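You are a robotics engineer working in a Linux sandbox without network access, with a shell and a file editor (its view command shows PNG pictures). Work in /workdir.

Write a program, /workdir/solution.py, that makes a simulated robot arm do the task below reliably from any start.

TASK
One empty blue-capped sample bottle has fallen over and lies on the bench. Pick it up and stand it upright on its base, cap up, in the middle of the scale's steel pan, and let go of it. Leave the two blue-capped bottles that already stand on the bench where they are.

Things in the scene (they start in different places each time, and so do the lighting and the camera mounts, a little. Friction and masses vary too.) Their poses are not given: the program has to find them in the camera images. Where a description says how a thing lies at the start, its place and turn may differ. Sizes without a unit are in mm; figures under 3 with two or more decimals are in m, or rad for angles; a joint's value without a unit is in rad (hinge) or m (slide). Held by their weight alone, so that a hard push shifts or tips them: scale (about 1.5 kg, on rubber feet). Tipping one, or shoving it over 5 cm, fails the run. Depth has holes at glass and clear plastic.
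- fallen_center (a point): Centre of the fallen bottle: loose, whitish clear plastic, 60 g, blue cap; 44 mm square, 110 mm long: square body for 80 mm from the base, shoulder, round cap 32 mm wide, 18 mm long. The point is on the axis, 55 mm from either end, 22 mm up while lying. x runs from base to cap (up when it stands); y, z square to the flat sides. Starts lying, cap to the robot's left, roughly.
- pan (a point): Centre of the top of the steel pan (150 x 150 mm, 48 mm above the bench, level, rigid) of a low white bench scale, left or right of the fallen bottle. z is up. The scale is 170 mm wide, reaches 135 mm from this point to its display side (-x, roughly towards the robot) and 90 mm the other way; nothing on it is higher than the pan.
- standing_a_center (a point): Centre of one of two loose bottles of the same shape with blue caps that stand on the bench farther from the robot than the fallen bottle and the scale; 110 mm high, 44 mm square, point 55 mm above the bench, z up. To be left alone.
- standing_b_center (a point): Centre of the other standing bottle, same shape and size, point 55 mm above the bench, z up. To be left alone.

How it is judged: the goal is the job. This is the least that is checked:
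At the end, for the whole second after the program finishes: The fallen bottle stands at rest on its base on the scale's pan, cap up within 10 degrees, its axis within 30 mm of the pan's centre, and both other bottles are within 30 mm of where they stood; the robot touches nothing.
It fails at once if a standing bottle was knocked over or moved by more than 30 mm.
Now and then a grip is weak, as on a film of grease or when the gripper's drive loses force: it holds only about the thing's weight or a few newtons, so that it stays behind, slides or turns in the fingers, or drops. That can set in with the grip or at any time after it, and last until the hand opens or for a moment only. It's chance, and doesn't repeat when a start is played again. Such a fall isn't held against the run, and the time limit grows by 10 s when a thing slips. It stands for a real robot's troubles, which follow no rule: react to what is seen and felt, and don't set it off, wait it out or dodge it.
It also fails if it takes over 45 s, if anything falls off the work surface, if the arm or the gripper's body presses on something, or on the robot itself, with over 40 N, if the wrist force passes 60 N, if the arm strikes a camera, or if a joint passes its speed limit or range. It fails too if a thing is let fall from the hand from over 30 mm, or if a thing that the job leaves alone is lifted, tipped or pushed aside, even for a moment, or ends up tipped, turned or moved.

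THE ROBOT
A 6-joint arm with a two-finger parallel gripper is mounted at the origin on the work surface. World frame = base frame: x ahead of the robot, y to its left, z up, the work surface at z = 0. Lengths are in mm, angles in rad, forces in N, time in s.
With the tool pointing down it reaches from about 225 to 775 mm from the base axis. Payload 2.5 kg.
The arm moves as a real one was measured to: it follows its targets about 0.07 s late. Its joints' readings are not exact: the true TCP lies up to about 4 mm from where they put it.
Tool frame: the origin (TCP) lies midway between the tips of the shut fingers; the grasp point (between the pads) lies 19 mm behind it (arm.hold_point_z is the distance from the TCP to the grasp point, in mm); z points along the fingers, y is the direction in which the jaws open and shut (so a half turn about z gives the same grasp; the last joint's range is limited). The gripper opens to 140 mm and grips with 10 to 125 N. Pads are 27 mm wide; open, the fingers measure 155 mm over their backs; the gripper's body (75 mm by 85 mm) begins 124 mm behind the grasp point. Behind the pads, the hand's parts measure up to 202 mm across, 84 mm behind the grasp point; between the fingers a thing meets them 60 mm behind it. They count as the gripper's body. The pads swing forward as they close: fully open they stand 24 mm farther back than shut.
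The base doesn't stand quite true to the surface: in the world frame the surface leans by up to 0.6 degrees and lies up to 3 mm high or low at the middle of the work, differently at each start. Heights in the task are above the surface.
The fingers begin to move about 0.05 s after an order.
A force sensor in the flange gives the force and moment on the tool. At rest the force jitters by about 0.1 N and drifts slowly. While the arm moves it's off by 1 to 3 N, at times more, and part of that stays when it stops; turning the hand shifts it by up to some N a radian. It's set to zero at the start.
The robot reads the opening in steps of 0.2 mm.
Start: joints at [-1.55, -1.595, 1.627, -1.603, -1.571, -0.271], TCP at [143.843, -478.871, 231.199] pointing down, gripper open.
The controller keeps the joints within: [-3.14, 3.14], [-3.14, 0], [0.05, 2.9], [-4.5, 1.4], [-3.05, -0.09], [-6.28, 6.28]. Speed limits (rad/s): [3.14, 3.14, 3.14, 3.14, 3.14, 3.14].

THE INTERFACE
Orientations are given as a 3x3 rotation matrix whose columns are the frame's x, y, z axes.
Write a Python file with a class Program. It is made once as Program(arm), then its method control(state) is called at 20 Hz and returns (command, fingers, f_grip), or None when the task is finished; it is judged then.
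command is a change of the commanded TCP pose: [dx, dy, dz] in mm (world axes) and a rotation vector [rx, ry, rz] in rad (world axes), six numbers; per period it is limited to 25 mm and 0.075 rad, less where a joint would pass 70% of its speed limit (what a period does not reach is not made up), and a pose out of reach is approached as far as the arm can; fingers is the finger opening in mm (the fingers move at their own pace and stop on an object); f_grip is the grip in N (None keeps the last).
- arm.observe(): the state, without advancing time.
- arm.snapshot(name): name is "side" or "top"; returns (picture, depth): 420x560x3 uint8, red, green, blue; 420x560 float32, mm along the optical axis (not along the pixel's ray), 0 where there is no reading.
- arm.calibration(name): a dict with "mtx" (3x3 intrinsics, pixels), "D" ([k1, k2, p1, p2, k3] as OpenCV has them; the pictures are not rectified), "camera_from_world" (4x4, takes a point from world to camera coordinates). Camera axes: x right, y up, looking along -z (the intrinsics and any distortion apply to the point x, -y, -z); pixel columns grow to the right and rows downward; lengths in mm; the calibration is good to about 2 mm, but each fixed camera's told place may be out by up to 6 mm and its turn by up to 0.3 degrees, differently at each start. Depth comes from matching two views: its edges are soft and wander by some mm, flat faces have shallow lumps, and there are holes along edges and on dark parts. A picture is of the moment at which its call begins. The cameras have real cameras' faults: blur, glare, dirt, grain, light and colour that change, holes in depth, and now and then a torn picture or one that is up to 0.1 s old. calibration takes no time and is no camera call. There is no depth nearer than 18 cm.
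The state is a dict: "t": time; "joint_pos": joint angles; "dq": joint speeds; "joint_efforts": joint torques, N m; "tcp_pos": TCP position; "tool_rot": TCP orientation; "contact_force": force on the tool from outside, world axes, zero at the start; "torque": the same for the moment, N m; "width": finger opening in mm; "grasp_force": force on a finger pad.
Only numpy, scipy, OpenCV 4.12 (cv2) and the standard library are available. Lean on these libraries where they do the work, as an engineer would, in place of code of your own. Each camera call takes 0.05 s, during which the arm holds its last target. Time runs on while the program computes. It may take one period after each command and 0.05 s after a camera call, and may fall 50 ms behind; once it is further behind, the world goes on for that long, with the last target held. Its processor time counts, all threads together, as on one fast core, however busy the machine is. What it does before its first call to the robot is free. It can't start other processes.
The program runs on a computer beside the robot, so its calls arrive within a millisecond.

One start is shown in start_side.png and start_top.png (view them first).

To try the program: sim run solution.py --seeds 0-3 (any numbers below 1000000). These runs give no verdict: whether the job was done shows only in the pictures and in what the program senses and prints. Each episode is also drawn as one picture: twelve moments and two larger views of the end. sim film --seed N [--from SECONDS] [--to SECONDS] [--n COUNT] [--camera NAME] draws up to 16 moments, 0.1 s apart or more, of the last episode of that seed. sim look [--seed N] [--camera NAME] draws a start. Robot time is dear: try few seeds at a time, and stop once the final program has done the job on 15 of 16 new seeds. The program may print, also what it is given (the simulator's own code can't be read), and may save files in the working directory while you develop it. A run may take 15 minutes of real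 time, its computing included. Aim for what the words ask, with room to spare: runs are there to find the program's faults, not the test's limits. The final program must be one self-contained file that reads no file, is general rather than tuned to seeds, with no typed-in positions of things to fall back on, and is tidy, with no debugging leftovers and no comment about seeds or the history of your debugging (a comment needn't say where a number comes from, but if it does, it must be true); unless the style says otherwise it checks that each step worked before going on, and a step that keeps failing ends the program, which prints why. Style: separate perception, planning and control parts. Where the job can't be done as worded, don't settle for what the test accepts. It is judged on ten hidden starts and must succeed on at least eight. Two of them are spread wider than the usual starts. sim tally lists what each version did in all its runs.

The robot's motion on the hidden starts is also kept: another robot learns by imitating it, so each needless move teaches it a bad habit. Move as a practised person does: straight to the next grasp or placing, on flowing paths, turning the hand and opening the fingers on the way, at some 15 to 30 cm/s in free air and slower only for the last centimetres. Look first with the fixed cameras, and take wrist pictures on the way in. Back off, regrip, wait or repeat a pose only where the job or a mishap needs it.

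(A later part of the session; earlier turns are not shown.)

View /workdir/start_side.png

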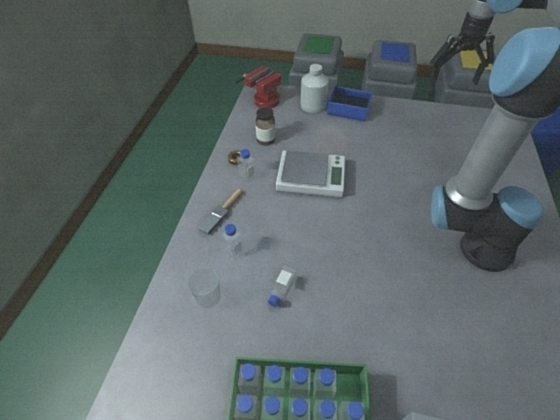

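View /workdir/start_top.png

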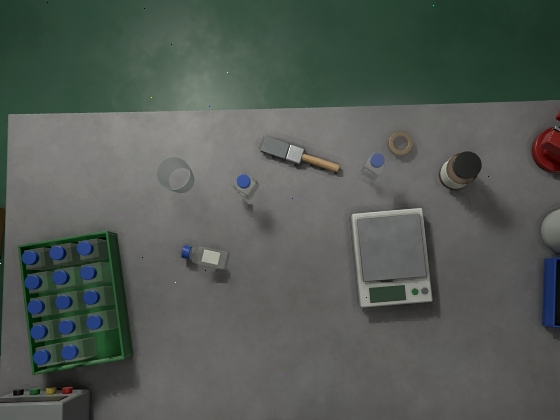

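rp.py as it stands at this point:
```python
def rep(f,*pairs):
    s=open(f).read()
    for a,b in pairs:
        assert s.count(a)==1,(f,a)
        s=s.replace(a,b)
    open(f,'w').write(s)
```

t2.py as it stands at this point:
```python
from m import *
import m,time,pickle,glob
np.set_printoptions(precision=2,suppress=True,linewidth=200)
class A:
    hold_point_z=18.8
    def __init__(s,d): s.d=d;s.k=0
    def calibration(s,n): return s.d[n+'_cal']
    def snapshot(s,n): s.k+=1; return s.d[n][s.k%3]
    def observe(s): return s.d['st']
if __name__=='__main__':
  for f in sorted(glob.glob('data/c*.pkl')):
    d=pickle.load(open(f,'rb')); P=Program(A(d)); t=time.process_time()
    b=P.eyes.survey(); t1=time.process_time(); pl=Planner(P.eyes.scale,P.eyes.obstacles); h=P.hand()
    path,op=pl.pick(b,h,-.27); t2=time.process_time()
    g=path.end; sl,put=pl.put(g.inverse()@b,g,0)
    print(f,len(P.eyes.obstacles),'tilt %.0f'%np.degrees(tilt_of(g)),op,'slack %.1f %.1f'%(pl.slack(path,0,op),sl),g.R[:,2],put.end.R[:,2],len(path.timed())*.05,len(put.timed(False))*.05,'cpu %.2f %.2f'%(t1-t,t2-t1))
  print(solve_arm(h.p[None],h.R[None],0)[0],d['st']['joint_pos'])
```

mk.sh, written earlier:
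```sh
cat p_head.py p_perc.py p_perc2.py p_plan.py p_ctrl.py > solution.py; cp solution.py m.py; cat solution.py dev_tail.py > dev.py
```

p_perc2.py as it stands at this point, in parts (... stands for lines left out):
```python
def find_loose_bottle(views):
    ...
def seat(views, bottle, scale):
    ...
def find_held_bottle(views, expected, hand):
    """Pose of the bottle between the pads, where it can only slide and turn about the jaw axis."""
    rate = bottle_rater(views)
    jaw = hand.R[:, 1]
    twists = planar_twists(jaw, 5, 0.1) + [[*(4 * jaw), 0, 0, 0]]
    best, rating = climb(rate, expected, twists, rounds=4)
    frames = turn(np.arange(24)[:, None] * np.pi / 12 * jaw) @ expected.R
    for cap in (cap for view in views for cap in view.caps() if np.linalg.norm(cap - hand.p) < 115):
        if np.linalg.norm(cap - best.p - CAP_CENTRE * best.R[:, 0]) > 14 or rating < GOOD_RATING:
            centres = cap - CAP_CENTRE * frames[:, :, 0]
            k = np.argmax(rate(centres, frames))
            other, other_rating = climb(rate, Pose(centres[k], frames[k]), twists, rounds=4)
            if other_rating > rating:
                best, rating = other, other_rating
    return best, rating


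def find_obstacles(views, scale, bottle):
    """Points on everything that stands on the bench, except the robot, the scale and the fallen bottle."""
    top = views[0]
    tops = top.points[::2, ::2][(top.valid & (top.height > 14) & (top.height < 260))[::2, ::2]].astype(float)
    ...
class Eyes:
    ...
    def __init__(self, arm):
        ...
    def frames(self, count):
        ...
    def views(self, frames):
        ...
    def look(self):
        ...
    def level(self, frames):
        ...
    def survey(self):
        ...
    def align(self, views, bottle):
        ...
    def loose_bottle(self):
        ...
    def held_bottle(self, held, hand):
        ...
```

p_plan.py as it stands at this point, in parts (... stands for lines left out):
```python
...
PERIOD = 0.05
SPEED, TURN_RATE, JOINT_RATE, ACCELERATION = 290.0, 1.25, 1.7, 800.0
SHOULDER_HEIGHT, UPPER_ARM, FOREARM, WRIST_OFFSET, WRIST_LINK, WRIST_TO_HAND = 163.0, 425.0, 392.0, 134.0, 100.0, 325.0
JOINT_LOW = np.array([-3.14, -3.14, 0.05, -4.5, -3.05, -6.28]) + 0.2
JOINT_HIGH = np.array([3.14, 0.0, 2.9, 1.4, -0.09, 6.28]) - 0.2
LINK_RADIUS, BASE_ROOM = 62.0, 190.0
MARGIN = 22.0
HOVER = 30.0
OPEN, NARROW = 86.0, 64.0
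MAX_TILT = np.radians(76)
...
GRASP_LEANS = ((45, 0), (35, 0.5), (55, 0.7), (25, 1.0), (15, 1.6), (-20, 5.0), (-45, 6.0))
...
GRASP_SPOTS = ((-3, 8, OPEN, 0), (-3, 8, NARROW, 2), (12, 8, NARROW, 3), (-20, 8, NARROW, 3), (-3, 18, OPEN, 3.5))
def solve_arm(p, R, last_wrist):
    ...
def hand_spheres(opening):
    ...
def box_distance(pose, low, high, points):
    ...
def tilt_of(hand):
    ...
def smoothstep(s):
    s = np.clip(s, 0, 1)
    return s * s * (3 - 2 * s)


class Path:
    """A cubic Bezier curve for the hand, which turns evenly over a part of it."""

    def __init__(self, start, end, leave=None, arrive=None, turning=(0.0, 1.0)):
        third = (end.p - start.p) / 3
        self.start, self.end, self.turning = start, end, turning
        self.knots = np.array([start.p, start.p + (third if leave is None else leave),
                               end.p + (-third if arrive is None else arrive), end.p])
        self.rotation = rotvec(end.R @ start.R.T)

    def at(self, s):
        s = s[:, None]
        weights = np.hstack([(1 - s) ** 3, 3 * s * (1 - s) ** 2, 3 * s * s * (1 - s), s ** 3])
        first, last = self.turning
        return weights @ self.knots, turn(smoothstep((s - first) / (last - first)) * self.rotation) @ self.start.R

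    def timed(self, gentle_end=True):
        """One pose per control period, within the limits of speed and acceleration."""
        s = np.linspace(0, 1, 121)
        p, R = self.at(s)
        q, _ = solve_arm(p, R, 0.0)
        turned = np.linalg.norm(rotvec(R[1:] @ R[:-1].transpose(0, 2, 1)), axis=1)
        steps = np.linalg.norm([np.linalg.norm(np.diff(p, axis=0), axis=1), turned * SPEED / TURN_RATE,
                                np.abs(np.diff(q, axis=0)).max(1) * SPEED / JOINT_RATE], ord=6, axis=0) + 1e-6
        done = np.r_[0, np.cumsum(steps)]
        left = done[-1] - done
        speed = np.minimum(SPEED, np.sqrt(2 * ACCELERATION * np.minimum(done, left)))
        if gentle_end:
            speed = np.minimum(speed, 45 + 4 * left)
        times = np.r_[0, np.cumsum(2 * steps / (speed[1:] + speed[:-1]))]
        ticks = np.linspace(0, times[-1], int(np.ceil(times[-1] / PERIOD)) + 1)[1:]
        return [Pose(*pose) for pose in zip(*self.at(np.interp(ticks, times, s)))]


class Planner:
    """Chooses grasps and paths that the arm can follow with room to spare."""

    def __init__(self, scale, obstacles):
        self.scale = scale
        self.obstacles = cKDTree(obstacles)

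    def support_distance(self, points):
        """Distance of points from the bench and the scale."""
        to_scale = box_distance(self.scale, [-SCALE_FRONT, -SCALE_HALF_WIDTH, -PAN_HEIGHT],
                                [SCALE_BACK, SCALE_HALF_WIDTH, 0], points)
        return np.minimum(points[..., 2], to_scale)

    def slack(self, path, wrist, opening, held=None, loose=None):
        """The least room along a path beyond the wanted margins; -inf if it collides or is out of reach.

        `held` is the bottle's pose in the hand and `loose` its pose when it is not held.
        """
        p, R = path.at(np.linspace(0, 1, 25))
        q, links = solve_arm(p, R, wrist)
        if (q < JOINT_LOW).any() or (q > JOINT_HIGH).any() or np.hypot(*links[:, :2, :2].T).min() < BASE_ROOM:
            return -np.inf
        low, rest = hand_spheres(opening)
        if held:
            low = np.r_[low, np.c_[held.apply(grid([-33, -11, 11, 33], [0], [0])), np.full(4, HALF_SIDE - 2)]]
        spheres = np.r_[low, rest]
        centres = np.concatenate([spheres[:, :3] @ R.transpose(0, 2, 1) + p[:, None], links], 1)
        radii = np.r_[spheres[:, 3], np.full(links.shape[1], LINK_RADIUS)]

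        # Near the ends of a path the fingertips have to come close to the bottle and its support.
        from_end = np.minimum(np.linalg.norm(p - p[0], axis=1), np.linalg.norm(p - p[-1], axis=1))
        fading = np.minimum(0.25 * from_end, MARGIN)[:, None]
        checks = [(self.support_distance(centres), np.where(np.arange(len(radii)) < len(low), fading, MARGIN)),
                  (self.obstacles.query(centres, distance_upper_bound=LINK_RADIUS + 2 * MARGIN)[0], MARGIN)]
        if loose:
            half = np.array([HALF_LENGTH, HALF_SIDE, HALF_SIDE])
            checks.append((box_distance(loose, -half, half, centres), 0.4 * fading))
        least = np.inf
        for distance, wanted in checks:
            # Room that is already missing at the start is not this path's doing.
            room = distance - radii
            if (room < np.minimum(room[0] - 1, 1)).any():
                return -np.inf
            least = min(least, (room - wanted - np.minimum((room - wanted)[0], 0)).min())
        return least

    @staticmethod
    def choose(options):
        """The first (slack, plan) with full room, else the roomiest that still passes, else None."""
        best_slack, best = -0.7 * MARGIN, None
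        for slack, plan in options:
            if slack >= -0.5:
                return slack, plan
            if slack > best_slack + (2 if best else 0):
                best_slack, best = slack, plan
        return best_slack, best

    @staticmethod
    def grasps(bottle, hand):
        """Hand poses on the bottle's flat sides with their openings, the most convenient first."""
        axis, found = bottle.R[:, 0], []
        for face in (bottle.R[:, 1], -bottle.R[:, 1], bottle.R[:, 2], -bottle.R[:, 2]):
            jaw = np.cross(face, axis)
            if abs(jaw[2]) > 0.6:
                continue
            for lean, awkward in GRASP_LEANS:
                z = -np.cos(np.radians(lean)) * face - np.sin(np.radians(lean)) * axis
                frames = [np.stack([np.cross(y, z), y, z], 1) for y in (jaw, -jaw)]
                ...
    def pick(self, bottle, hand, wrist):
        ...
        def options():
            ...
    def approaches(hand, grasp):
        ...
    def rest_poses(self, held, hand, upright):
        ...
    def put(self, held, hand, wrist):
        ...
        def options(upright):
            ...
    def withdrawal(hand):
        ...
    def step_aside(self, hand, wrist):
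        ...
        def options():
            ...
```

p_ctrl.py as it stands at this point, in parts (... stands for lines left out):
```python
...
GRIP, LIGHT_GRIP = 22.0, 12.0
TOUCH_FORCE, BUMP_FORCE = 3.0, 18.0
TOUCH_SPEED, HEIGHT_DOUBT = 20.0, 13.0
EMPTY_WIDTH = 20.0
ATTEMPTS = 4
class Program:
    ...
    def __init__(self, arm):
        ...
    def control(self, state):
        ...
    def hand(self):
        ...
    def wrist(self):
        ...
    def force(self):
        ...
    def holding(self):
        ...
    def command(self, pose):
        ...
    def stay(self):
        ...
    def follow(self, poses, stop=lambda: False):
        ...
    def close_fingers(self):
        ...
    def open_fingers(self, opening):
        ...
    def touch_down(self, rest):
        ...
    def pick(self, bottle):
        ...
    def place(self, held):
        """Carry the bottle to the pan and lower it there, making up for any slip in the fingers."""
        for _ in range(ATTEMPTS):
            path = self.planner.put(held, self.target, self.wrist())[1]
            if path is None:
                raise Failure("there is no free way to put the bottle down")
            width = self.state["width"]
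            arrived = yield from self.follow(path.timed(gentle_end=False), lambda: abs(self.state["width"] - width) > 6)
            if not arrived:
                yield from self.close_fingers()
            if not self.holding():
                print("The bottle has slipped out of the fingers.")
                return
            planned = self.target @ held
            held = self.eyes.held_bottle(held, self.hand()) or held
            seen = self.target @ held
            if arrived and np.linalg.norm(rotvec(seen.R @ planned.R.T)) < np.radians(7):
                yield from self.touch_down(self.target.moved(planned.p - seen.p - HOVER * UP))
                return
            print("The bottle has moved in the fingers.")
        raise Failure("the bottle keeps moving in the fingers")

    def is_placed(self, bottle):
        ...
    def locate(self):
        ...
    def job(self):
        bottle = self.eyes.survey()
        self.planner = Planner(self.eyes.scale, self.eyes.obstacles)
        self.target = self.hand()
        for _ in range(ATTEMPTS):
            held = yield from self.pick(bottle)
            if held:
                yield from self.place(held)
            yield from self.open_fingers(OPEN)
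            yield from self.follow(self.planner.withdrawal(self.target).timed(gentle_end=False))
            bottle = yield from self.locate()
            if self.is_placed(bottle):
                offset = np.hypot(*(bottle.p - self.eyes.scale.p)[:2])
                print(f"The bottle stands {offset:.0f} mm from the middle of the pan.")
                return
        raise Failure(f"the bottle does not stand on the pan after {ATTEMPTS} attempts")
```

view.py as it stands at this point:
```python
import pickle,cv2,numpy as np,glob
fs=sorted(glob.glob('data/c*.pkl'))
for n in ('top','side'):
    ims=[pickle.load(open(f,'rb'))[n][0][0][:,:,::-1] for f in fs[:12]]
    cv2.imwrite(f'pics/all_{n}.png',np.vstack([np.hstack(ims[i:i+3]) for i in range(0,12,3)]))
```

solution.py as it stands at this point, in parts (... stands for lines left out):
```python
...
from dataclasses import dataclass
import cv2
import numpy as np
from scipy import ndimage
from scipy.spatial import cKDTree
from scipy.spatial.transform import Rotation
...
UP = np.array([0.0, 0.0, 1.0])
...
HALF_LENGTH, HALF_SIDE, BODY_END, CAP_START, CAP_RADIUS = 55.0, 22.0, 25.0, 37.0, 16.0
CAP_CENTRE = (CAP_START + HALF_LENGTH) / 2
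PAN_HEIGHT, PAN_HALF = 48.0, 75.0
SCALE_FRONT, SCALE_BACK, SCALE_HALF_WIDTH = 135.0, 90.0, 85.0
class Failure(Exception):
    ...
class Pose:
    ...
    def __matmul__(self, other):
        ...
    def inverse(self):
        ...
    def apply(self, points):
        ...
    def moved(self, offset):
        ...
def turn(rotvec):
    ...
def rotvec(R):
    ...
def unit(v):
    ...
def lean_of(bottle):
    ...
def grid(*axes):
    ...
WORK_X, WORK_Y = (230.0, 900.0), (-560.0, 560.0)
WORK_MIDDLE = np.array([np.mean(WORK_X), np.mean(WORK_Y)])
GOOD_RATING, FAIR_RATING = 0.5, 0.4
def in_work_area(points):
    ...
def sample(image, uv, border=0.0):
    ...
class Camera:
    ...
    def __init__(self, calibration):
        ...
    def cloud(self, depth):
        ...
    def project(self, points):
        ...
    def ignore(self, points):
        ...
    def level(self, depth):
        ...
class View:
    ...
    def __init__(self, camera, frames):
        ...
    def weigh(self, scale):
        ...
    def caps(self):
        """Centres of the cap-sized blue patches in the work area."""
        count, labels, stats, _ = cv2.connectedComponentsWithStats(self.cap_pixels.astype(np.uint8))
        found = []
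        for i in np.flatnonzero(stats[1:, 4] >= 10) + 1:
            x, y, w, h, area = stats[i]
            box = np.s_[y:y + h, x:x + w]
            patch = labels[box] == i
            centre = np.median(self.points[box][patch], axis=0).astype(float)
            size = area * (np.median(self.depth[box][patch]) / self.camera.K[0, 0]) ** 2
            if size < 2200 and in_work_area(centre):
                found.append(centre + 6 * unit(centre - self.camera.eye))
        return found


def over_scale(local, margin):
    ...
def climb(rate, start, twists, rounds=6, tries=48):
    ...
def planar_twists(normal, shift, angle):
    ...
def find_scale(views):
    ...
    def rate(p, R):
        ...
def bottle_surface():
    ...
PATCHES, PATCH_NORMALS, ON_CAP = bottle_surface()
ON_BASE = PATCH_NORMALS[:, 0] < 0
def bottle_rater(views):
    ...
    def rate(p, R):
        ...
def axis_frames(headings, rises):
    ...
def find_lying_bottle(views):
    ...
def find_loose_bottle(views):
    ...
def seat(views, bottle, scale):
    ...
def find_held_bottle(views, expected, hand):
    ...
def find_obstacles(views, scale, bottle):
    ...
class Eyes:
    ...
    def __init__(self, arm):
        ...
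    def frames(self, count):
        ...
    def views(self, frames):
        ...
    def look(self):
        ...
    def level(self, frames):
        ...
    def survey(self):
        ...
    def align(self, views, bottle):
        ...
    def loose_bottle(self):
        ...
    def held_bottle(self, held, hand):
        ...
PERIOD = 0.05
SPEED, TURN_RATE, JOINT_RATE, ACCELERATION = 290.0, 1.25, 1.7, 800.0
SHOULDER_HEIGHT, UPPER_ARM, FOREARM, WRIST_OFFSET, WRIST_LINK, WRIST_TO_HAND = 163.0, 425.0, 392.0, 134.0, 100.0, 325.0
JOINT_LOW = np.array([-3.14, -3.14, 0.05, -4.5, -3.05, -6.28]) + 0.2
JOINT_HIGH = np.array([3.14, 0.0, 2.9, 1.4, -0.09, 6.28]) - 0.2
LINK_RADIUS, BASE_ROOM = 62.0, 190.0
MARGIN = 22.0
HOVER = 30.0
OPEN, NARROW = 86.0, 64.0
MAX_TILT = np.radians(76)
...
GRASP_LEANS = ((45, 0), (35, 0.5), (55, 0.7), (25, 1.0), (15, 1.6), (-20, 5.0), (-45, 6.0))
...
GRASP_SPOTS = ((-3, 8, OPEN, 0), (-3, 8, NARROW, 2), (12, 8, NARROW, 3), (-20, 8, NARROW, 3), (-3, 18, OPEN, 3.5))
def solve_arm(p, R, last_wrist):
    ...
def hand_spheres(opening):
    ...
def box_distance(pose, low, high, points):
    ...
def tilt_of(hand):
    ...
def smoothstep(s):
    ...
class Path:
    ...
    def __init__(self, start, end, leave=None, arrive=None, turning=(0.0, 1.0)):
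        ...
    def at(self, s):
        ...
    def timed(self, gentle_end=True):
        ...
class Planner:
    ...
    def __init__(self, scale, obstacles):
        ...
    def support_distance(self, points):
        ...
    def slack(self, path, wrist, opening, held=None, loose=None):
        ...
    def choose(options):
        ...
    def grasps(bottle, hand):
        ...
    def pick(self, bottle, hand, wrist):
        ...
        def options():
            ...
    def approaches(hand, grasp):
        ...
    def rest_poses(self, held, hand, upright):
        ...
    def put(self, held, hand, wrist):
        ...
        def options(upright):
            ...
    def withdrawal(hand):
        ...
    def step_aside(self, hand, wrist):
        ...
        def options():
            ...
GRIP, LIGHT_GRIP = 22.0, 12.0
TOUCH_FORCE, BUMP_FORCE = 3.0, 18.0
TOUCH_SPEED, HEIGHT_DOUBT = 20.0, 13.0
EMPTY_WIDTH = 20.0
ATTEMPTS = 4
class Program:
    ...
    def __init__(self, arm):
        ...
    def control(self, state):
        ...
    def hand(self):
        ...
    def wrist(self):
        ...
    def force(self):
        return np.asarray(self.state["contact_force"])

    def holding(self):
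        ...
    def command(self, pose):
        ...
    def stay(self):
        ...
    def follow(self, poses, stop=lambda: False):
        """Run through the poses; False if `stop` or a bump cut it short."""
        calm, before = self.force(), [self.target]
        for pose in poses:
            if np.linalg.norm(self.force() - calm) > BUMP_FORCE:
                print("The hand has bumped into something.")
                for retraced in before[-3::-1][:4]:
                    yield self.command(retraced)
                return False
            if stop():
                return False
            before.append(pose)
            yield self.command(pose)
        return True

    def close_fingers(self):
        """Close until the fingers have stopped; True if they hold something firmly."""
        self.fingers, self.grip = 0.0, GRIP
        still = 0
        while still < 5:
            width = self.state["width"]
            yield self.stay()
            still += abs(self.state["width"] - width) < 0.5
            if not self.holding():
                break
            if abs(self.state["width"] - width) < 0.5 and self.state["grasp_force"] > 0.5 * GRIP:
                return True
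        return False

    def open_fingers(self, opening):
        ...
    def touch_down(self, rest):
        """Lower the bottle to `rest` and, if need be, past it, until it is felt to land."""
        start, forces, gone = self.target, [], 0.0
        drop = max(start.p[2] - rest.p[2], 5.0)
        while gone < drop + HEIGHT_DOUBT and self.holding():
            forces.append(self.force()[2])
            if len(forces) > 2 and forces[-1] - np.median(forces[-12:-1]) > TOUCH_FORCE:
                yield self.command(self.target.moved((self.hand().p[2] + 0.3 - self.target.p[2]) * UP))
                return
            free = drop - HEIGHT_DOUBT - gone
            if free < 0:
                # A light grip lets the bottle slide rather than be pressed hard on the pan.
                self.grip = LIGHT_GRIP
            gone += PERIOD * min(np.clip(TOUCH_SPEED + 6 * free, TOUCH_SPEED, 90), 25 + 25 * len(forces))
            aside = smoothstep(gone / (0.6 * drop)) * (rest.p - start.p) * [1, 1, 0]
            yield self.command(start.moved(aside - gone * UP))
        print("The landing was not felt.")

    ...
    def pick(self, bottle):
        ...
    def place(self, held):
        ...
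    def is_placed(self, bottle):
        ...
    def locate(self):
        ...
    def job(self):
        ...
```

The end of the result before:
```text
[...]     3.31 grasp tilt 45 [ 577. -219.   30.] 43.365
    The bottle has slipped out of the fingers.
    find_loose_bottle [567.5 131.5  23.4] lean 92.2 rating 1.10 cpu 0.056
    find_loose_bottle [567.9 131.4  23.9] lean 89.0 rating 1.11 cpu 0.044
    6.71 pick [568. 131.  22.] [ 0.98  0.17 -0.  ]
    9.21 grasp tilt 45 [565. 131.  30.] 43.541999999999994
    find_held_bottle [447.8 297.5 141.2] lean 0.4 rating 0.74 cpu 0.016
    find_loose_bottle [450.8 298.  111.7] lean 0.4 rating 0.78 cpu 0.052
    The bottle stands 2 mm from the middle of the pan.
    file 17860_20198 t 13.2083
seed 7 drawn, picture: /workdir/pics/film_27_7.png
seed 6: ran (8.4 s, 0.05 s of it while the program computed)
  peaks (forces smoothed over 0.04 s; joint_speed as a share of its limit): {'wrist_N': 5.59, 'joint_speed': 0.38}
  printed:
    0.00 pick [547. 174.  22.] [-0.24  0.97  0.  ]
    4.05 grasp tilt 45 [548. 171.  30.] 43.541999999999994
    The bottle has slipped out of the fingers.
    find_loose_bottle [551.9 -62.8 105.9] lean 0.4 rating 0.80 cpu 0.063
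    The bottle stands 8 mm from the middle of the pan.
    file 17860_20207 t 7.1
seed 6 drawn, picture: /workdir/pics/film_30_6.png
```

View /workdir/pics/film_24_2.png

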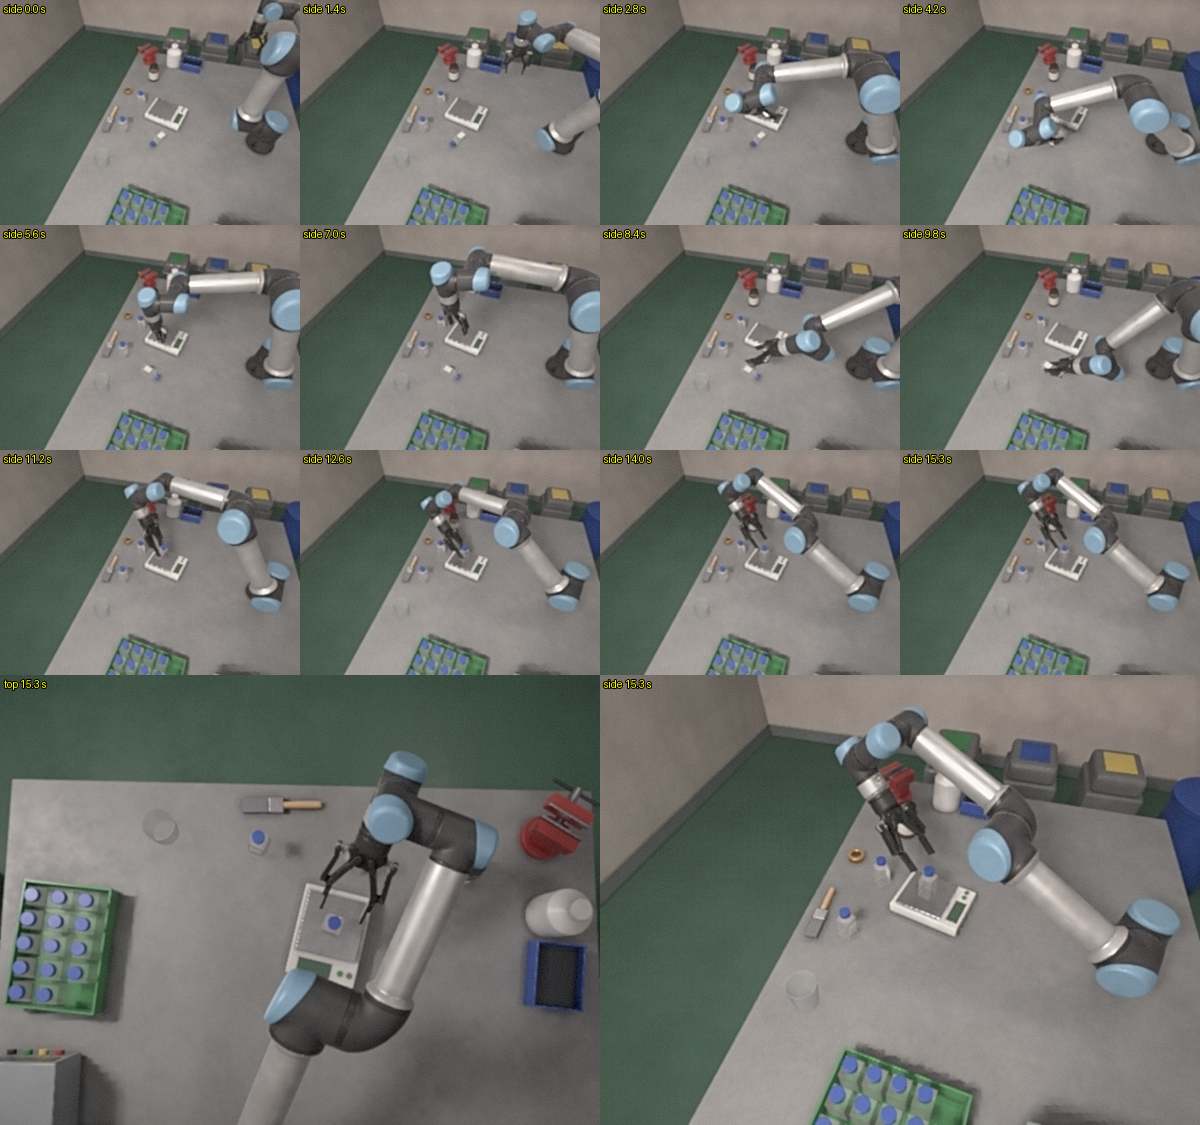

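```bash
cd /workdir; python3 - <<'E'
from rp import rep
rep('p_perc2.py',("""                best, rating = other, other_rating
    return best, rating
""","""                best, rating = other, other_rating
    for _ in range(3):
        if best.R[:, 0] @ expected.R[:, 0] > np.cos(0.06):
            break
        expected = best
        best, rating = climb(rate, best, twists, rounds=4)
    return best, rating
"""))
rep('p_plan.py',('''    @staticmethod
    def withdrawal(hand):
        """Back out along the fingers and up."""
        back = -hand.R[:, 2]
        return Path(hand, hand.moved(85 * back + 35 * UP), 35 * back + 5 * UP)
''','''    def withdrawal(self, hand, wrist):
        """A path back out along the fingers and up; more steeply up where reach or room is short."""
        moves = (up * UP - back * hand.R[:, 2] for back, up in ((85, 35), (45, 60), (0, 90)))
        paths = [Path(hand, hand.moved(move)) for move in moves]
        return self.choose((self.slack(path, wrist, OPEN), path) for path in paths)[1] or paths[-1]
'''))
rep('p_ctrl.py',("self.planner.withdrawal(self.target)","self.planner.withdrawal(self.target, self.wrist())"),
("""        self.target = self.hand()
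        for _ in range(ATTEMPTS):
""","""        for _ in range(ATTEMPTS):
            self.target = self.hand()
"""))
E
sh mk.sh; cat > t6.py <<'E'
from t2 import *
from collections import Counter
rng=np.random.default_rng(1); C=Counter(); T=[]
for f in sorted(glob.glob('data/c*.pkl')):
    d=pickle.load(open(f,'rb')); P=Program(A(d)); b0=P.eyes.survey(); sc=P.eyes.scale; pl=Planner(sc,P.eyes.obstacles); h0=P.hand()
    g=pl.pick(b0,h0,-.27)[0].end; put=pl.put(g.inverse()@b0,g,0)[1]
    for kind in ('wide','drop','pan','stand','lean'):
      for i in range(8):
        while 1:
            hd=rng.uniform(-np.pi,np.pi); rise=0
            if kind=='wide': p=np.r_[rng.uniform(380,680),b0.p[1]+rng.uniform(-80,80),22]; hd=np.pi/2+rng.uniform(-1.3,1.3)
            elif kind=='pan': p=sc.p+[*rng.uniform(-45,45,2),22]
            else: p=b0.p+rng.uniform(-.2,1)*(sc.p-b0.p)+rng.normal(0,35,3); p[2]=22
            if kind=='stand': rise=np.pi/2; p[2]=55+48*over_scale(sc.inverse().apply(p),0)
            if kind=='lean':
                s=np.sign(b0.p[1]-sc.p[1]); e=rng.choice([-1,1]); rise=e*.7; hd=np.arctan2(sc.R[1,0],sc.R[0,0])-s*e*np.pi/2+rng.normal(0,.15)
                p=sc.apply(np.array([rng.uniform(-60,60),s*(85+18),5]))
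            b=Pose(p,axis_frames([hd],[rise])[0]); pts=b.apply(PATCHES)
            loc=sc.inverse().apply(pts)
            if (kind=='lean' or not (over_scale(loc,30 if kind=='wide' else 1)&(loc[:,2]<-1)).any()) and pl.obstacles.query(pts)[0].min()>(50 if kind=='wide' else 5): break
        if kind=='wide': h=h0
        else:
            pp,R=put.at(np.array([rng.uniform(.2,1)])); h=pl.withdrawal(Pose(pp[0],R[0]),0).end
        t=time.process_time()
        try:
            path,op=pl.pick(b,h,solve_arm(h.p[None],h.R[None],0)[0][0,5]); g=path.end; hl=g.inverse()@b
            e=pl.put(hl,g,0)[1].end@hl; r='ok' if lean_of(e)<.1 else 'lay'
        except Failure: r='fail'
        t=time.process_time()-t; T.append(t); C[kind,r]+=1
        if r!='ok' or t>.5: print(f,kind,r,'%.2f'%t,p,sc.inverse().apply(p),b.R[:,0])
print(C,max(T))
E
OMP_NUM_THREADS=1 python3 t6.py
```

```text
data/c11.pkl drop fail 0.16 [502.09 -40.16  22.  ] [ -37.36 -132.36  -26.  ] [-0.95 -0.31 -0.  ]
Counter({('wide', 'ok'): 96, ('pan', 'ok'): 96, ('stand', 'ok'): 96, ('lean', 'ok'): 96, ('drop', 'ok'): 95, ('drop', 'fail'): 1}) 0.4184262460000001
```

```bash
cd /workdir; python3 - <<'E'
from rp import rep
rep('p_ctrl.py',
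('return np.asarray(self.state["contact_force"])','return np.asarray(self.arm.observe()["contact_force"])'),
("""            if np.linalg.norm(self.force() - calm) > BUMP_FORCE:
""","""            force = self.force()
            if np.linalg.norm(force - calm) > BUMP_FORCE and force @ force > calm @ calm:
"""),
("""        still = 0
        while still < 5:
            width = self.state["width"]
            yield self.stay()
            still += abs(self.state["width"] - width) < 0.5
            if not self.holding():
                break
            if abs(self.state["width"] - width) < 0.5 and self.state["grasp_force"] > 0.5 * GRIP:
                return True
        return False
""","""        calm, stalled = self.force()[2], 0
        while stalled < 5 and self.holding():
            width = self.state["width"]
            # The pads swing forward as they close: give way if they reach the support.
            pressing = self.force()[2] - calm > 2 * TOUCH_FORCE
            yield self.command(self.target.moved(pressing * UP))
            if abs(self.state["width"] - width) < 0.5:
                if self.state["grasp_force"] > 0.5 * GRIP:
                    return self.holding()
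                stalled += 1
        return False
"""),
("""            forces.append(self.force()[2])
            if len(forces) > 2 and forces[-1] - np.median(forces[-12:-1]) > TOUCH_FORCE:
                yield self.command(self.target.moved((self.hand().p[2] + 0.3 - self.target.p[2]) * UP))
                return
            free = drop - HEIGHT_DOUBT - gone
""","""            free = drop - HEIGHT_DOUBT - gone
            forces.append(self.force()[2])
            threshold = TOUCH_FORCE if free < 0 else 2.5 * TOUCH_FORCE
            if len(forces) > 1 and forces[-1] - np.median(forces[-12:-1]) > threshold:
                # The target runs ahead of the arm: bring it back to where the arm is.
                yield self.command(self.target.moved((self.hand().p[2] + 0.3 - self.target.p[2]) * UP))
                return
"""),
("min(np.clip(TOUCH_SPEED + 6 * free, TOUCH_SPEED, 90), 25 + 25 * len(forces))","min(TOUCH_SPEED + 6 * max(free, 0), 25 + 25 * len(forces), 90)"),
)
rep('p_perc.py',("count, labels, stats, _ =","_, labels, stats, _ ="))
E
sh mk.sh; cat solution.py; awk 'length>120' solution.py
```

```text
"""Stand the fallen sample bottle upright on the scale's pan.

The hand takes the bottle by its flat sides, leaning towards the cap, so that a
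quarter turn about the jaw axis leaves the bottle upright with the hand still
slanting down.  Lengths are in mm, angles in rad, forces in N, times in s.
"""
from dataclasses import dataclass

import cv2
import numpy as np
from scipy import ndimage
from scipy.spatial import cKDTree
from scipy.spatial.transform import Rotation

cv2.setNumThreads(1)

UP = np.array([0.0, 0.0, 1.0])

# The bottle's frame: origin at its centre, x from base to cap.
HALF_LENGTH, HALF_SIDE, BODY_END, CAP_START, CAP_RADIUS = 55.0, 22.0, 25.0, 37.0, 16.0
CAP_CENTRE = (CAP_START + HALF_LENGTH) / 2

PAN_HEIGHT, PAN_HALF = 48.0, 75.0
SCALE_FRONT, SCALE_BACK, SCALE_HALF_WIDTH = 135.0, 90.0, 85.0


class Failure(Exception):
    """A step that cannot be carried out; the message says why."""


@dataclass
class Pose:
    p: np.ndarray
    R: np.ndarray

    def __matmul__(self, other):
        return Pose(self.p + self.R @ other.p, self.R @ other.R)

    def inverse(self):
        return Pose(-self.R.T @ self.p, self.R.T)

    def apply(self, points):
        return points @ self.R.T + self.p

    def moved(self, offset):
        return Pose(self.p + offset, self.R)


def turn(rotvec):
    return Rotation.from_rotvec(rotvec).as_matrix()


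def rotvec(R):
    return Rotation.from_matrix(R).as_rotvec()


def unit(v):
    return v / np.linalg.norm(v, axis=-1, keepdims=True)


def lean_of(bottle):
    """Angle between the bottle's axis and the vertical."""
    return np.arccos(np.clip(bottle.R[2, 0], -1, 1))


def grid(*axes):
    return np.stack(np.meshgrid(*axes, indexing="ij"), -1).reshape(-1, len(axes))


# ---------------------------------------------------------------- perception

WORK_X, WORK_Y = (230.0, 900.0), (-560.0, 560.0)
WORK_MIDDLE = np.array([np.mean(WORK_X), np.mean(WORK_Y)])
GOOD_RATING, FAIR_RATING = 0.5, 0.4


def in_work_area(points):
    x, y = points[..., 0], points[..., 1]
    return (x > WORK_X[0]) & (x < WORK_X[1]) & (y > WORK_Y[0]) & (y < WORK_Y[1])


def sample(image, uv, border=0.0):
    """Bilinear look-up of an image at rows of pixel coordinates."""
    uv = np.ascontiguousarray(uv, np.float32)
    values = cv2.remap(image, uv.reshape(-1, uv.shape[-2], 2), None, cv2.INTER_LINEAR,
                       borderMode=cv2.BORDER_CONSTANT, borderValue=border)
    return values.reshape(uv.shape[:-1])


class Camera:
    """A fixed camera, in a frame that is levelled on the bench top."""

    def __init__(self, calibration):
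        self.K, self.D = calibration["mtx"], calibration["D"]
        world = np.linalg.inv(calibration["camera_from_world"])
        self.R, self.eye = world[:3, :3] * [1, -1, -1], world[:3, 3].copy()
        pixels = grid(np.arange(420.0), np.arange(560.0))[:, None, ::-1].astype(np.float32)
        flat = cv2.undistortPoints(pixels, self.K, self.D).reshape(420, 560, 2)
        self.local_rays = np.dstack([flat, np.ones((420, 560), np.float32)])
        self.rays = cv2.transform(self.local_rays, self.R)
        self.uncluttered = np.ones((420, 560), np.float32)

    def cloud(self, depth):
        return self.rays * depth[..., None] + self.eye.astype(np.float32)

    def project(self, points):
        local = (points - self.eye).astype(np.float32) @ self.R.astype(np.float32)
        x, y = local[..., 0] / local[..., 2], local[..., 1] / local[..., 2]
        r2 = x * x + y * y
        k = 1 + r2 * (float(self.D[0]) + r2 * float(self.D[1]))
        (fx, _, cx), (_, fy, cy) = self.K[:2].tolist()
        return np.stack([fx * k * x + cx, fy * k * y + cy], -1)

    def ignore(self, points):
        """From now on, take no evidence from the pixels around these points."""
        u, v = self.project(points).round().astype(int).T
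        inside = (u >= 0) & (u < 560) & (v >= 0) & (v < 420)
        self.uncluttered[v[inside], u[inside]] = 0
        self.uncluttered = cv2.erode(self.uncluttered, np.ones((7, 7)))

    def level(self, depth):
        """Tilt and lift the camera so that the bench it sees is the plane z = 0.

        Returns the slopes that the bench had and its height at the middle of the work.
        """
        points = self.cloud(depth)[::4, ::4][depth[::4, ::4] > 0].astype(float)
        points = points[in_work_area(points) & (np.abs(points[:, 2]) < 35)]
        if len(points) < 300:
            raise Failure("the bench is not seen")
        pivot = points.mean(0)
        basis = np.c_[points[:, :2] - pivot[:2], np.ones(len(points))]
        plane = np.array([0, 0, np.median(points[:, 2])])
        for band in (12, 8, 6):
            near = np.abs(basis @ plane - points[:, 2]) < band
            plane = np.linalg.lstsq(basis[near], points[near, 2], rcond=None)[0]
        tilt = turn([-plane[1], plane[0], 0])
        self.eye = tilt @ (self.eye - [*pivot[:2], plane[2]]) + [*pivot[:2], 0]
        self.R = tilt @ self.R
        self.rays = cv2.transform(self.local_rays, self.R)
        return plane[0], plane[1], plane[2] + plane[:2] @ (WORK_MIDDLE - pivot[:2])


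class View:
    """What one camera sees at one moment, merged from one or more frames."""

    def __init__(self, camera, frames):
        self.camera = camera
        depths = [depth for _, depth in frames]
        readings = sum((depth > 0).astype(np.float32) for depth in depths)
        self.depth = sum(depths) / np.maximum(readings, 1)
        self.valid = readings > 0
        self.points = camera.cloud(self.depth)
        self.height = self.points[..., 2]
        self.hole = cv2.medianBlur((~self.valid).astype(np.uint8), 3) > 0

        colour = sum(picture.astype(np.float32) for picture, _ in frames) / len(frames)
        colour = cv2.GaussianBlur(colour, (3, 3), 0.7)
        sparse = np.s_[::6, ::6]
        bench = (np.abs(self.height[sparse]) < 8) & in_work_area(self.points[sparse])
        white = np.median(colour[sparse][bench], axis=0) + 1 if bench.any() else np.full(3, 128, np.float32)
        red, green, blue = (colour[..., i] / white[i] for i in range(3))
        self.blue = np.clip(((blue - red) / (blue + red + 0.15) - 0.06) / 0.12, 0, 1)
        self.bright = np.clip((green - 0.35) / 0.3, 0, 1)

    def weigh(self, scale):
        """Rate each pixel as evidence for the bottle's clear body and for its cap."""
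        local = cv2.transform(self.points, np.c_[scale.R.T, -scale.R.T @ scale.p])
        on_scale = over_scale(local, 8) & (local[..., 2] < 9)
        empty = self.valid & ((self.height < 12) | on_scale)
        solid = (self.valid & ~empty).astype(np.float32)
        cap = solid * self.blue
        body = self.hole * self.bright + 0.6 * (solid - cap) * self.bright - empty
        cap_rating = 2.5 * self.blue - self.hole * (1 - self.blue) * 0.7 - empty * (1 - self.blue)
        usable = np.maximum(self.camera.uncluttered, empty)
        self.body_map = cv2.GaussianBlur(body * usable, (5, 5), 0.9)
        self.cap_map = cv2.GaussianBlur(cap_rating * usable, (5, 5), 0.9)
        self.cap_pixels = cap * usable > 0.5
        self.empty = empty.astype(np.float32)

    def caps(self):
        """Centres of the cap-sized blue patches in the work area."""
        _, labels, stats, _ = cv2.connectedComponentsWithStats(self.cap_pixels.astype(np.uint8))
        found = []
        for i in np.flatnonzero(stats[1:, 4] >= 10) + 1:
            x, y, w, h, area = stats[i]
            box = np.s_[y:y + h, x:x + w]
            patch = labels[box] == i
            centre = np.median(self.points[box][patch], axis=0).astype(float)
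            size = area * (np.median(self.depth[box][patch]) / self.camera.K[0, 0]) ** 2
            if size < 2200 and in_work_area(centre):
                found.append(centre + 6 * unit(centre - self.camera.eye))
        return found


def over_scale(local, margin):
    """Whether points, given in the pan's frame, lie over the scale's outline."""
    x, y = local[..., 0], local[..., 1]
    return (x > -SCALE_FRONT - margin) & (x < SCALE_BACK + margin) & (np.abs(y) < SCALE_HALF_WIDTH + margin)


def climb(rate, start, twists, rounds=6, tries=48):
    """Improve a pose by a shrinking random search along the given twists.

    A twist is a shift and a turn about the pose's origin, sized as the first
    round's spread.  `rate` scores arrays of positions and orientations.
    """
    rng = np.random.default_rng(0)
    twists = np.asarray(twists, float)
    mean, spread = np.zeros(len(twists)), np.ones(len(twists))
    for _ in range(rounds):
        half = rng.standard_normal((tries // 2, len(twists))) * spread
        trials = mean + np.r_[half, -half]
        moves = trials @ twists
        elite = trials[np.argsort(rate(start.p + moves[:, :3], turn(moves[:, 3:]) @ start.R))[-tries // 6:]]
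        mean = elite.mean(0)
        spread = 0.4 * spread + 0.6 * elite.std(0)
    move = mean @ twists
    best = Pose(start.p + move[:3], turn(move[3:]) @ start.R)
    return best, float(rate(best.p[None], best.R[None])[0])


def planar_twists(normal, shift, angle):
    """Twists of the motion in the plane with this normal."""
    a = unit(np.cross(normal, np.eye(3)[np.argmin(np.abs(normal))]))
    return [[*(shift * a), 0, 0, 0], [*(shift * np.cross(normal, a)), 0, 0, 0], [0, 0, 0, *(angle * normal)]]


def find_scale(views):
    """Pose of the pan's top, from the scale's raised outline."""
    cell = 4.0
    xs, ys = np.arange(*WORK_X, cell), np.arange(WORK_Y[0] - 80, WORK_Y[1] + 80, cell)
    cells = grid(xs, ys, [PAN_HEIGHT - 6]).reshape(len(xs), len(ys), 3)
    plateau = 0
    for view, weight in zip(views, (0.7, 0.3)):
        raised = (view.height > 24) & (view.height < PAN_HEIGHT + 14)
        plateau += weight * sample(view.valid * (2 * raised.astype(np.float32) - 1), view.camera.project(cells))
    core = cv2.blur(plateau, (37, 37))
    i, j = np.unravel_index(np.argmax(core), core.shape)
    plateau = cv2.GaussianBlur(plateau, (0, 0), 1.0)

    step = 5.0
    face = grid(np.arange(-SCALE_FRONT + step / 2, SCALE_BACK, step),
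                np.arange(-SCALE_HALF_WIDTH + step / 2, SCALE_HALF_WIDTH, step), [0.0])

    def rate(p, R):
        points = face @ R.transpose(0, 2, 1) + p[:, None]
        return sample(plateau, (points[..., 1::-1] - [ys[0], xs[0]]) / cell).mean(1)

    start = Pose(np.array([xs[i] + 20, ys[j], PAN_HEIGHT]), np.eye(3))
    scale, _ = climb(rate, start, planar_twists(UP, 25, 0.35))
    scale, rating = climb(rate, scale, planar_twists(UP, 6, 0.08), rounds=4)
    return scale if rating > 0.5 else None


def bottle_surface():
    """Patches of the bottle's surface: centres, normals scaled by area, and which are on the cap."""
    patches = []
    across = (np.arange(6) - 2.5) * HALF_SIDE / 3
    length = (BODY_END + HALF_LENGTH) / 9
    for quarter in range(4):
        R = turn([quarter * np.pi / 2, 0, 0])
        patches += [(R @ p, R[:, 2] * length * HALF_SIDE / 3, False)
                    for p in grid(-HALF_LENGTH + (np.arange(9) + 0.5) * length, across, [HALF_SIDE])]
    patches += [(p, [-(HALF_SIDE / 3) ** 2, 0, 0], False) for p in grid([-HALF_LENGTH], across, across)]
    for angle in (np.arange(12) + 0.5) * np.pi / 6:
        out, x = np.array([0, np.cos(angle), np.sin(angle)]), np.array([1.0, 0, 0])
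        patches.append(((BODY_END + CAP_START) / 2 * x + 19 * out, 120 * out + 90 * x, False))
        patches += [((CAP_CENTRE + d) * x + CAP_RADIUS * out, 50 * out, True) for d in (-6, 0, 6)]
        patches += [(HALF_LENGTH * x + r * out, area * x, True) for r, area in ((6.5, 26), (13, 41))]
    centres, normals, on_cap = zip(*patches)
    return np.array(centres, np.float32), np.array(normals, np.float32), np.array(on_cap)


PATCHES, PATCH_NORMALS, ON_CAP = bottle_surface()
ON_BASE = PATCH_NORMALS[:, 0] < 0


def bottle_rater(views):
    """Scores bottle poses by the evidence inside their outlines; about 1 for a clear match."""
    def rate(p, R):
        points = PATCHES @ R.transpose(0, 2, 1).astype(np.float32) + p[:, None].astype(np.float32)
        total = 0
        for view in views:
            sight = np.einsum("ni,nij->nj", unit(view.camera.eye - p), R).astype(np.float32)
            area = sight @ PATCH_NORMALS.T
            uv = view.camera.project(points)
            evidence = np.where(ON_CAP, sample(view.cap_map, uv), sample(view.body_map, uv))
            total += (np.maximum(area, 0) * evidence).sum(1)
            # The depth camera may see the support through a standing bottle's base: that is not held against it.
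            total += (R[:, 2, 0] > 0.95) * (np.minimum(area, 0) * np.minimum(evidence, 0))[:, ON_BASE].sum(1)
        return total / (5000 * len(views))
    return rate


def axis_frames(headings, rises):
    """Bottle orientations with a level y axis."""
    angles = grid(headings, -np.asarray(rises))
    return Rotation.from_euler("ZY", angles).as_matrix()


def find_lying_bottle(views):
    """Pose of a bottle that lies flat with free bench around it, and its rating."""
    rate = bottle_rater(views)
    frames = axis_frames(np.arange(36) * np.pi / 18, [0.0])
    angles = np.arange(32) * np.pi / 16
    ring = np.c_[85 * np.cos(angles), 52 * np.sin(angles), np.full(32, -HALF_SIDE)]
    best, best_rating = None, -np.inf
    for cap in (cap for view in views for cap in view.caps() if cap[2] < 2.5 * HALF_SIDE):
        centres = np.array([*cap[:2], HALF_SIDE]) - CAP_CENTRE * frames[:, :, 0]
        ratings = rate(centres, frames)
        k = np.argmax(ratings)
        bottle = Pose(centres[k], frames[k])
        free = max(sample(view.empty, view.camera.project(bottle.apply(ring))).mean() for view in views)
        if free > 0.65 and ratings[k] + free > best_rating:
            best, best_rating = bottle, ratings[k] + free
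    return climb(rate, best, planar_twists(UP, 6, 0.12)) if best else (None, 0.0)


def find_loose_bottle(views):
    """Pose of the bottle in any attitude, and its rating."""
    rate = bottle_rater(views)
    frames = np.concatenate([axis_frames(np.arange(n) * 2 * np.pi / n, [rise]) for n, rise in (
        (24, 0.0), (20, 0.45), (20, -0.45), (14, 0.9), (14, -0.9), (8, np.pi / 2), (8, -np.pi / 2))])
    best, best_rating = None, -np.inf
    for cap in (cap for view in views for cap in view.caps() if cap[2] < PAN_HEIGHT + 3 * HALF_LENGTH):
        centres = cap - CAP_CENTRE * frames[:, :, 0]
        ratings = np.where(centres[:, 2] > 8, rate(centres, frames), -np.inf)
        k = np.argmax(ratings)
        if ratings[k] > best_rating:
            best, best_rating = Pose(centres[k], frames[k]), ratings[k]
    if best is None:
        return None, 0.0
    for size in (1.0, 0.4):
        twists = np.diag([7.0, 7, 7, 0, 0, 0])
        twists[3:, 3:] = best.R.T * [[0.3], [0.16], [0.16]]
        best, best_rating = climb(rate, best, size * twists, rounds=5, tries=60)
    return best, best_rating


def seat(views, bottle, scale):
    """Refit a bottle that is nearly level or upright as resting flat on the bench or the pan."""
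< truncated lines 342-600 >
...11, 11, 33], [0], [0])), np.full(4, HALF_SIDE - 2)]]
        spheres = np.r_[low, rest]
        centres = np.concatenate([spheres[:, :3] @ R.transpose(0, 2, 1) + p[:, None], links], 1)
        radii = np.r_[spheres[:, 3], np.full(links.shape[1], LINK_RADIUS)]

        # Near the ends of a path the fingertips have to come close to the bottle and its support.
        from_end = np.minimum(np.linalg.norm(p - p[0], axis=1), np.linalg.norm(p - p[-1], axis=1))
        fading = np.minimum(0.25 * from_end, MARGIN)[:, None]
        checks = [(self.support_distance(centres), np.where(np.arange(len(radii)) < len(low), fading, MARGIN)),
                  (self.obstacles.query(centres, distance_upper_bound=LINK_RADIUS + 2 * MARGIN)[0], MARGIN)]
        if loose:
            half = np.array([HALF_LENGTH, HALF_SIDE, HALF_SIDE])
            checks.append((box_distance(loose, -half, half, centres), 0.4 * fading))
        least = np.inf
        for distance, wanted in checks:
            # Room that is already missing at the start is not this path's doing.
            room = distance - radii
            if (room < np.minimum(room[0] - 1, 1)).any():
                return -np.inf
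            least = min(least, (room - wanted - np.minimum((room - wanted)[0], 0)).min())
        return least

    @staticmethod
    def choose(options):
        """The first (slack, plan) with full room, else the roomiest that still passes, else None."""
        best_slack, best = -0.7 * MARGIN, None
        for slack, plan in options:
            if slack >= -0.5:
                return slack, plan
            if slack > best_slack + (2 if best else 0):
                best_slack, best = slack, plan
        return best_slack, best

    @staticmethod
    def grasps(bottle, hand):
        """Hand poses on the bottle's flat sides with their openings, the most convenient first."""
        axis, found = bottle.R[:, 0], []
        for face in (bottle.R[:, 1], -bottle.R[:, 1], bottle.R[:, 2], -bottle.R[:, 2]):
            jaw = np.cross(face, axis)
            if abs(jaw[2]) > 0.6:
                continue
            for lean, awkward in GRASP_LEANS:
                z = -np.cos(np.radians(lean)) * face - np.sin(np.radians(lean)) * axis
                frames = [np.stack([np.cross(y, z), y, z], 1) for y in (jaw, -jaw)]
                R = max(frames, key=lambda frame: np.trace(frame @ hand.R.T))
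                cost = awkward + 0.5 * np.linalg.norm(rotvec(R @ hand.R.T))
                for along, above, opening, extra in GRASP_SPOTS:
                    grasp = Pose(bottle.p + along * axis + above * face[2] * face, R)
                    if tilt_of(grasp) < MAX_TILT:
                        found.append((cost + extra, grasp, opening))
        return [option[1:] for option in sorted(found, key=lambda option: option[0])]

    def pick(self, bottle, hand, wrist):
        """The path to a grasp from which the bottle can be put down, and the opening to come with."""
        def options():
            for grasp, opening in self.grasps(bottle, hand):
                slack, path = self.choose(
                    (self.slack(path, wrist, opening, loose=bottle), path) for path in self.approaches(hand, grasp))
                if path:
                    onward, put = self.put(grasp.inverse() @ bottle, grasp, 0.0)
                    if put:
                        yield min(slack, onward), (path, opening)
        plan = self.choose(options())[1]
        if plan is None:
            raise Failure("no grasp on the bottle is free of obstacles and within reach")
        return plan

    @staticmethod
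    def approaches(hand, grasp):
        way = (grasp.p - hand.p) * [1, 1, 0]
        outward = unit(hand.p * [1, 1, 0])
        bow = 0.25 * max(-way @ outward, 0) * outward
        down = unit(UP - 0.35 * grasp.R[:, 2])
        reach = np.clip(0.5 * np.linalg.norm(hand.p - grasp.p), 70, 190)
        for extra in (0, 70, 140):
            rise = max(grasp.p[2] + 0.7 * reach - hand.p[2], 0) + extra
            yield Path(hand, grasp, 0.45 * way + bow + rise * UP, (reach + extra) * down, (0.0, 0.75))

    def rest_poses(self, held, hand, upright):
        """Hand poses that rest the held bottle in the middle of the pan, the least turned first."""
        bottle, jaw = hand @ held, unit(hand.R[:, 1] * [1, 1, 0])
        level = np.cross(jaw, UP)
        axes = [UP] if upright else sorted((level, -level), key=lambda axis: -axis @ bottle.R[:, 0])
        centre = self.scale.p + (HALF_LENGTH if upright else HALF_SIDE) * UP
        now = np.stack([bottle.R[:, 0], hand.R[:, 1], np.cross(bottle.R[:, 0], hand.R[:, 1])], 1)
        for axis in axes:
            righting = np.stack([axis, jaw, np.cross(axis, jaw)], 1) @ now.T
            for yaw in sorted(np.radians(np.arange(-180, 180, 20)), key=abs):
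                rest = Pose(centre, turn(yaw * UP) @ righting @ bottle.R) @ held.inverse()
                if tilt_of(rest) < MAX_TILT:
                    yield rest

    def put(self, held, hand, wrist):
        """Slack and path to just above the pan: with the bottle upright if the grip allows, else lying."""
        def options(upright):
            for rest in self.rest_poses(held, hand, upright):
                hover = rest.moved(HOVER * UP)
                landing = self.slack(Path(hover, rest), 0.0, OPEN, held)
                if landing < -MARGIN:
                    continue
                span = np.linalg.norm(hover.p - hand.p)
                for extra in (0, 60):
                    crest = max(hand.p[2], hover.p[2]) + min(0.3 * span, 65) + extra
                    path = Path(hand, hover, (crest - hand.p[2]) * UP, (crest - hover.p[2]) * UP, (0.04, 0.96))
                    yield min(landing, self.slack(path, wrist, 2 * HALF_SIDE, held)), path
        slack, path = self.choose(options(True))
        if path:
            return slack, path
        slack, path = self.choose(options(False))
        return min(slack, -0.6 * MARGIN), path

    def withdrawal(self, hand, wrist):
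        """A path back out along the fingers and up; more steeply up where reach or room is short."""
        moves = (up * UP - back * hand.R[:, 2] for back, up in ((85, 35), (45, 60), (0, 90)))
        paths = [Path(hand, hand.moved(move)) for move in moves]
        return self.choose((self.slack(path, wrist, OPEN), path) for path in paths)[1] or paths[-1]

    def step_aside(self, hand, wrist):
        """A path that takes the arm out of the cameras' sight of the place under the hand."""
        def options():
            for swing in (0.6, 0.4, 0.2):
                yaw = turn(-swing * UP)
                p = yaw @ unit(hand.p * [1, 1, 0]) * 420 + 260 * UP
                jaw = unit(hand.R[:, 1] * [1, 1, 0])
                end = Pose(p, np.stack([np.cross(jaw, -UP), jaw, -UP], 1))
                path = Path(hand, end, 100 * UP, turning=(0.1, 1.0))
                yield self.slack(path, wrist, OPEN), path
        return self.choose(options())[1]


# ------------------------------------------------------------------- control

GRIP, LIGHT_GRIP = 22.0, 12.0
TOUCH_FORCE, BUMP_FORCE = 3.0, 18.0
TOUCH_SPEED, HEIGHT_DOUBT = 20.0, 13.0
EMPTY_WIDTH = 20.0
ATTEMPTS = 4


class Program:
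    """Runs the job as a generator that yields one command per control period."""

    def __init__(self, arm):
        self.arm = arm
        self.eyes = Eyes(arm)
        self.planner = self.state = self.target = None
        self.fingers, self.grip = 140.0, GRIP
        self.script = self.job()

    def control(self, state):
        self.state = state
        try:
            return next(self.script, None)
        except Failure as failure:
            print(f"Stopped: {failure}")
            return None

    # Sensing and moving, with hand poses in the bench's frame.

    def hand(self):
        state = self.arm.observe()
        R = np.asarray(state["tool_rot"])
        return self.eyes.bench.inverse() @ Pose(state["tcp_pos"] - self.arm.hold_point_z * R[:, 2], R)

    def wrist(self):
        return self.state["joint_pos"][5]

    def force(self):
        return np.asarray(self.arm.observe()["contact_force"])

    def holding(self):
        return self.state["width"] > EMPTY_WIDTH

    def command(self, pose):
        old, new = (self.eyes.bench @ hand.moved(self.arm.hold_point_z * hand.R[:, 2]) for hand in (self.target, pose))
        self.target = pose
        return np.r_[new.p - old.p, rotvec(new.R @ old.R.T)], self.fingers, self.grip

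    def stay(self):
        return self.command(self.target)

    def follow(self, poses, stop=lambda: False):
        """Run through the poses; False if `stop` or a bump cut it short."""
        calm, before = self.force(), [self.target]
        for pose in poses:
            force = self.force()
            if np.linalg.norm(force - calm) > BUMP_FORCE and force @ force > calm @ calm:
                print("The hand has bumped into something.")
                for retraced in before[-3::-1][:4]:
                    yield self.command(retraced)
                return False
            if stop():
                return False
            before.append(pose)
            yield self.command(pose)
        return True

    def close_fingers(self):
        """Close until the fingers have stopped; True if they hold something firmly."""
        self.fingers, self.grip = 0.0, GRIP
        calm, stalled = self.force()[2], 0
        while stalled < 5 and self.holding():
            width = self.state["width"]
            # The pads swing forward as they close: give way if they reach the support.
            pressing = self.force()[2] - calm > 2 * TOUCH_FORCE
            yield self.command(self.target.moved(pressing * UP))
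            if abs(self.state["width"] - width) < 0.5:
                if self.state["grasp_force"] > 0.5 * GRIP:
                    return self.holding()
                stalled += 1
        return False

    def open_fingers(self, opening):
        self.fingers = opening
        for _ in range(20):
            yield self.stay()
            if self.state["width"] > min(opening - 2, 2 * HALF_SIDE + 20):
                break

    def touch_down(self, rest):
        """Lower the bottle to `rest` and, if need be, past it, until it is felt to land."""
        start, forces, gone = self.target, [], 0.0
        drop = max(start.p[2] - rest.p[2], 5.0)
        while gone < drop + HEIGHT_DOUBT and self.holding():
            free = drop - HEIGHT_DOUBT - gone
            forces.append(self.force()[2])
            threshold = TOUCH_FORCE if free < 0 else 2.5 * TOUCH_FORCE
            if len(forces) > 1 and forces[-1] - np.median(forces[-12:-1]) > threshold:
                # The target runs ahead of the arm: bring it back to where the arm is.
                yield self.command(self.target.moved((self.hand().p[2] + 0.3 - self.target.p[2]) * UP))
                return
            if free < 0:
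                # A light grip lets the bottle slide rather than be pressed hard on the pan.
                self.grip = LIGHT_GRIP
            gone += PERIOD * min(TOUCH_SPEED + 6 * max(free, 0), 25 + 25 * len(forces), 90)
            aside = smoothstep(gone / (0.6 * drop)) * (rest.p - start.p) * [1, 1, 0]
            yield self.command(start.moved(aside - gone * UP))
        print("The landing was not felt.")

    # The steps of the job.

    def pick(self, bottle):
        """Grasp the bottle; returns its pose in the hand, or None."""
        path, opening = self.planner.pick(bottle, self.target, self.wrist())
        self.fingers = opening
        if not (yield from self.follow(path.timed())):
            return None
        for _ in range(2):
            if (yield from self.close_fingers()):
                return self.target.inverse() @ bottle
            if not self.holding():
                break
            print("The grip is weak.")
            yield from self.open_fingers(NARROW)
        print("The grasp did not take.")
        return None

    def place(self, held):
        """Carry the bottle to the pan and lower it there, making up for any slip in the fingers."""
        for _ in range(ATTEMPTS):
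            path = self.planner.put(held, self.target, self.wrist())[1]
            if path is None:
                raise Failure("there is no free way to put the bottle down")
            width = self.state["width"]
            arrived = yield from self.follow(path.timed(gentle_end=False), lambda: abs(self.state["width"] - width) > 6)
            if not arrived:
                yield from self.close_fingers()
            if not self.holding():
                print("The bottle has slipped out of the fingers.")
                return
            planned = self.target @ held
            held = self.eyes.held_bottle(held, self.hand()) or held
            seen = self.target @ held
            if arrived and np.linalg.norm(rotvec(seen.R @ planned.R.T)) < np.radians(7):
                yield from self.touch_down(self.target.moved(planned.p - seen.p - HOVER * UP))
                return
            print("The bottle has moved in the fingers.")
        raise Failure("the bottle keeps moving in the fingers")

    def is_placed(self, bottle):
        offset = self.eyes.scale.inverse().apply(bottle.p)
        return lean_of(bottle) < np.radians(5) and np.hypot(*offset[:2]) < 20

    def locate(self):
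        """Find the bottle at rest after the hand has left it, clearing the view if the arm hides it."""
        last, misses = None, 0
        for _ in range(10):
            bottle = self.eyes.loose_bottle()
            if bottle is None:
                misses += 1
                path = self.planner.step_aside(self.target, self.wrist()) if misses == 2 else None
                if path:
                    yield from self.follow(path.timed(gentle_end=False))
            elif self.is_placed(bottle):
                return bottle
            elif last and np.linalg.norm(bottle.p - last.p) < 6 and bottle.R[:, 0] @ last.R[:, 0] > 0.99:
                return bottle
            last = bottle
            yield self.stay()
        raise Failure("the bottle is not seen at rest anywhere")

    def job(self):
        bottle = self.eyes.survey()
        self.planner = Planner(self.eyes.scale, self.eyes.obstacles)
        for _ in range(ATTEMPTS):
            self.target = self.hand()
            held = yield from self.pick(bottle)
            if held:
                yield from self.place(held)
            yield from self.open_fingers(OPEN)
            yield from self.follow(self.planner.withdrawal(self.target, self.wrist()).timed(gentle_end=False))
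            bottle = yield from self.locate()
            if self.is_placed(bottle):
                offset = np.hypot(*(bottle.p - self.eyes.scale.p)[:2])
                print(f"The bottle stands {offset:.0f} mm from the middle of the pan.")
                return
        raise Failure(f"the bottle does not stand on the pan after {ATTEMPTS} attempts")
```

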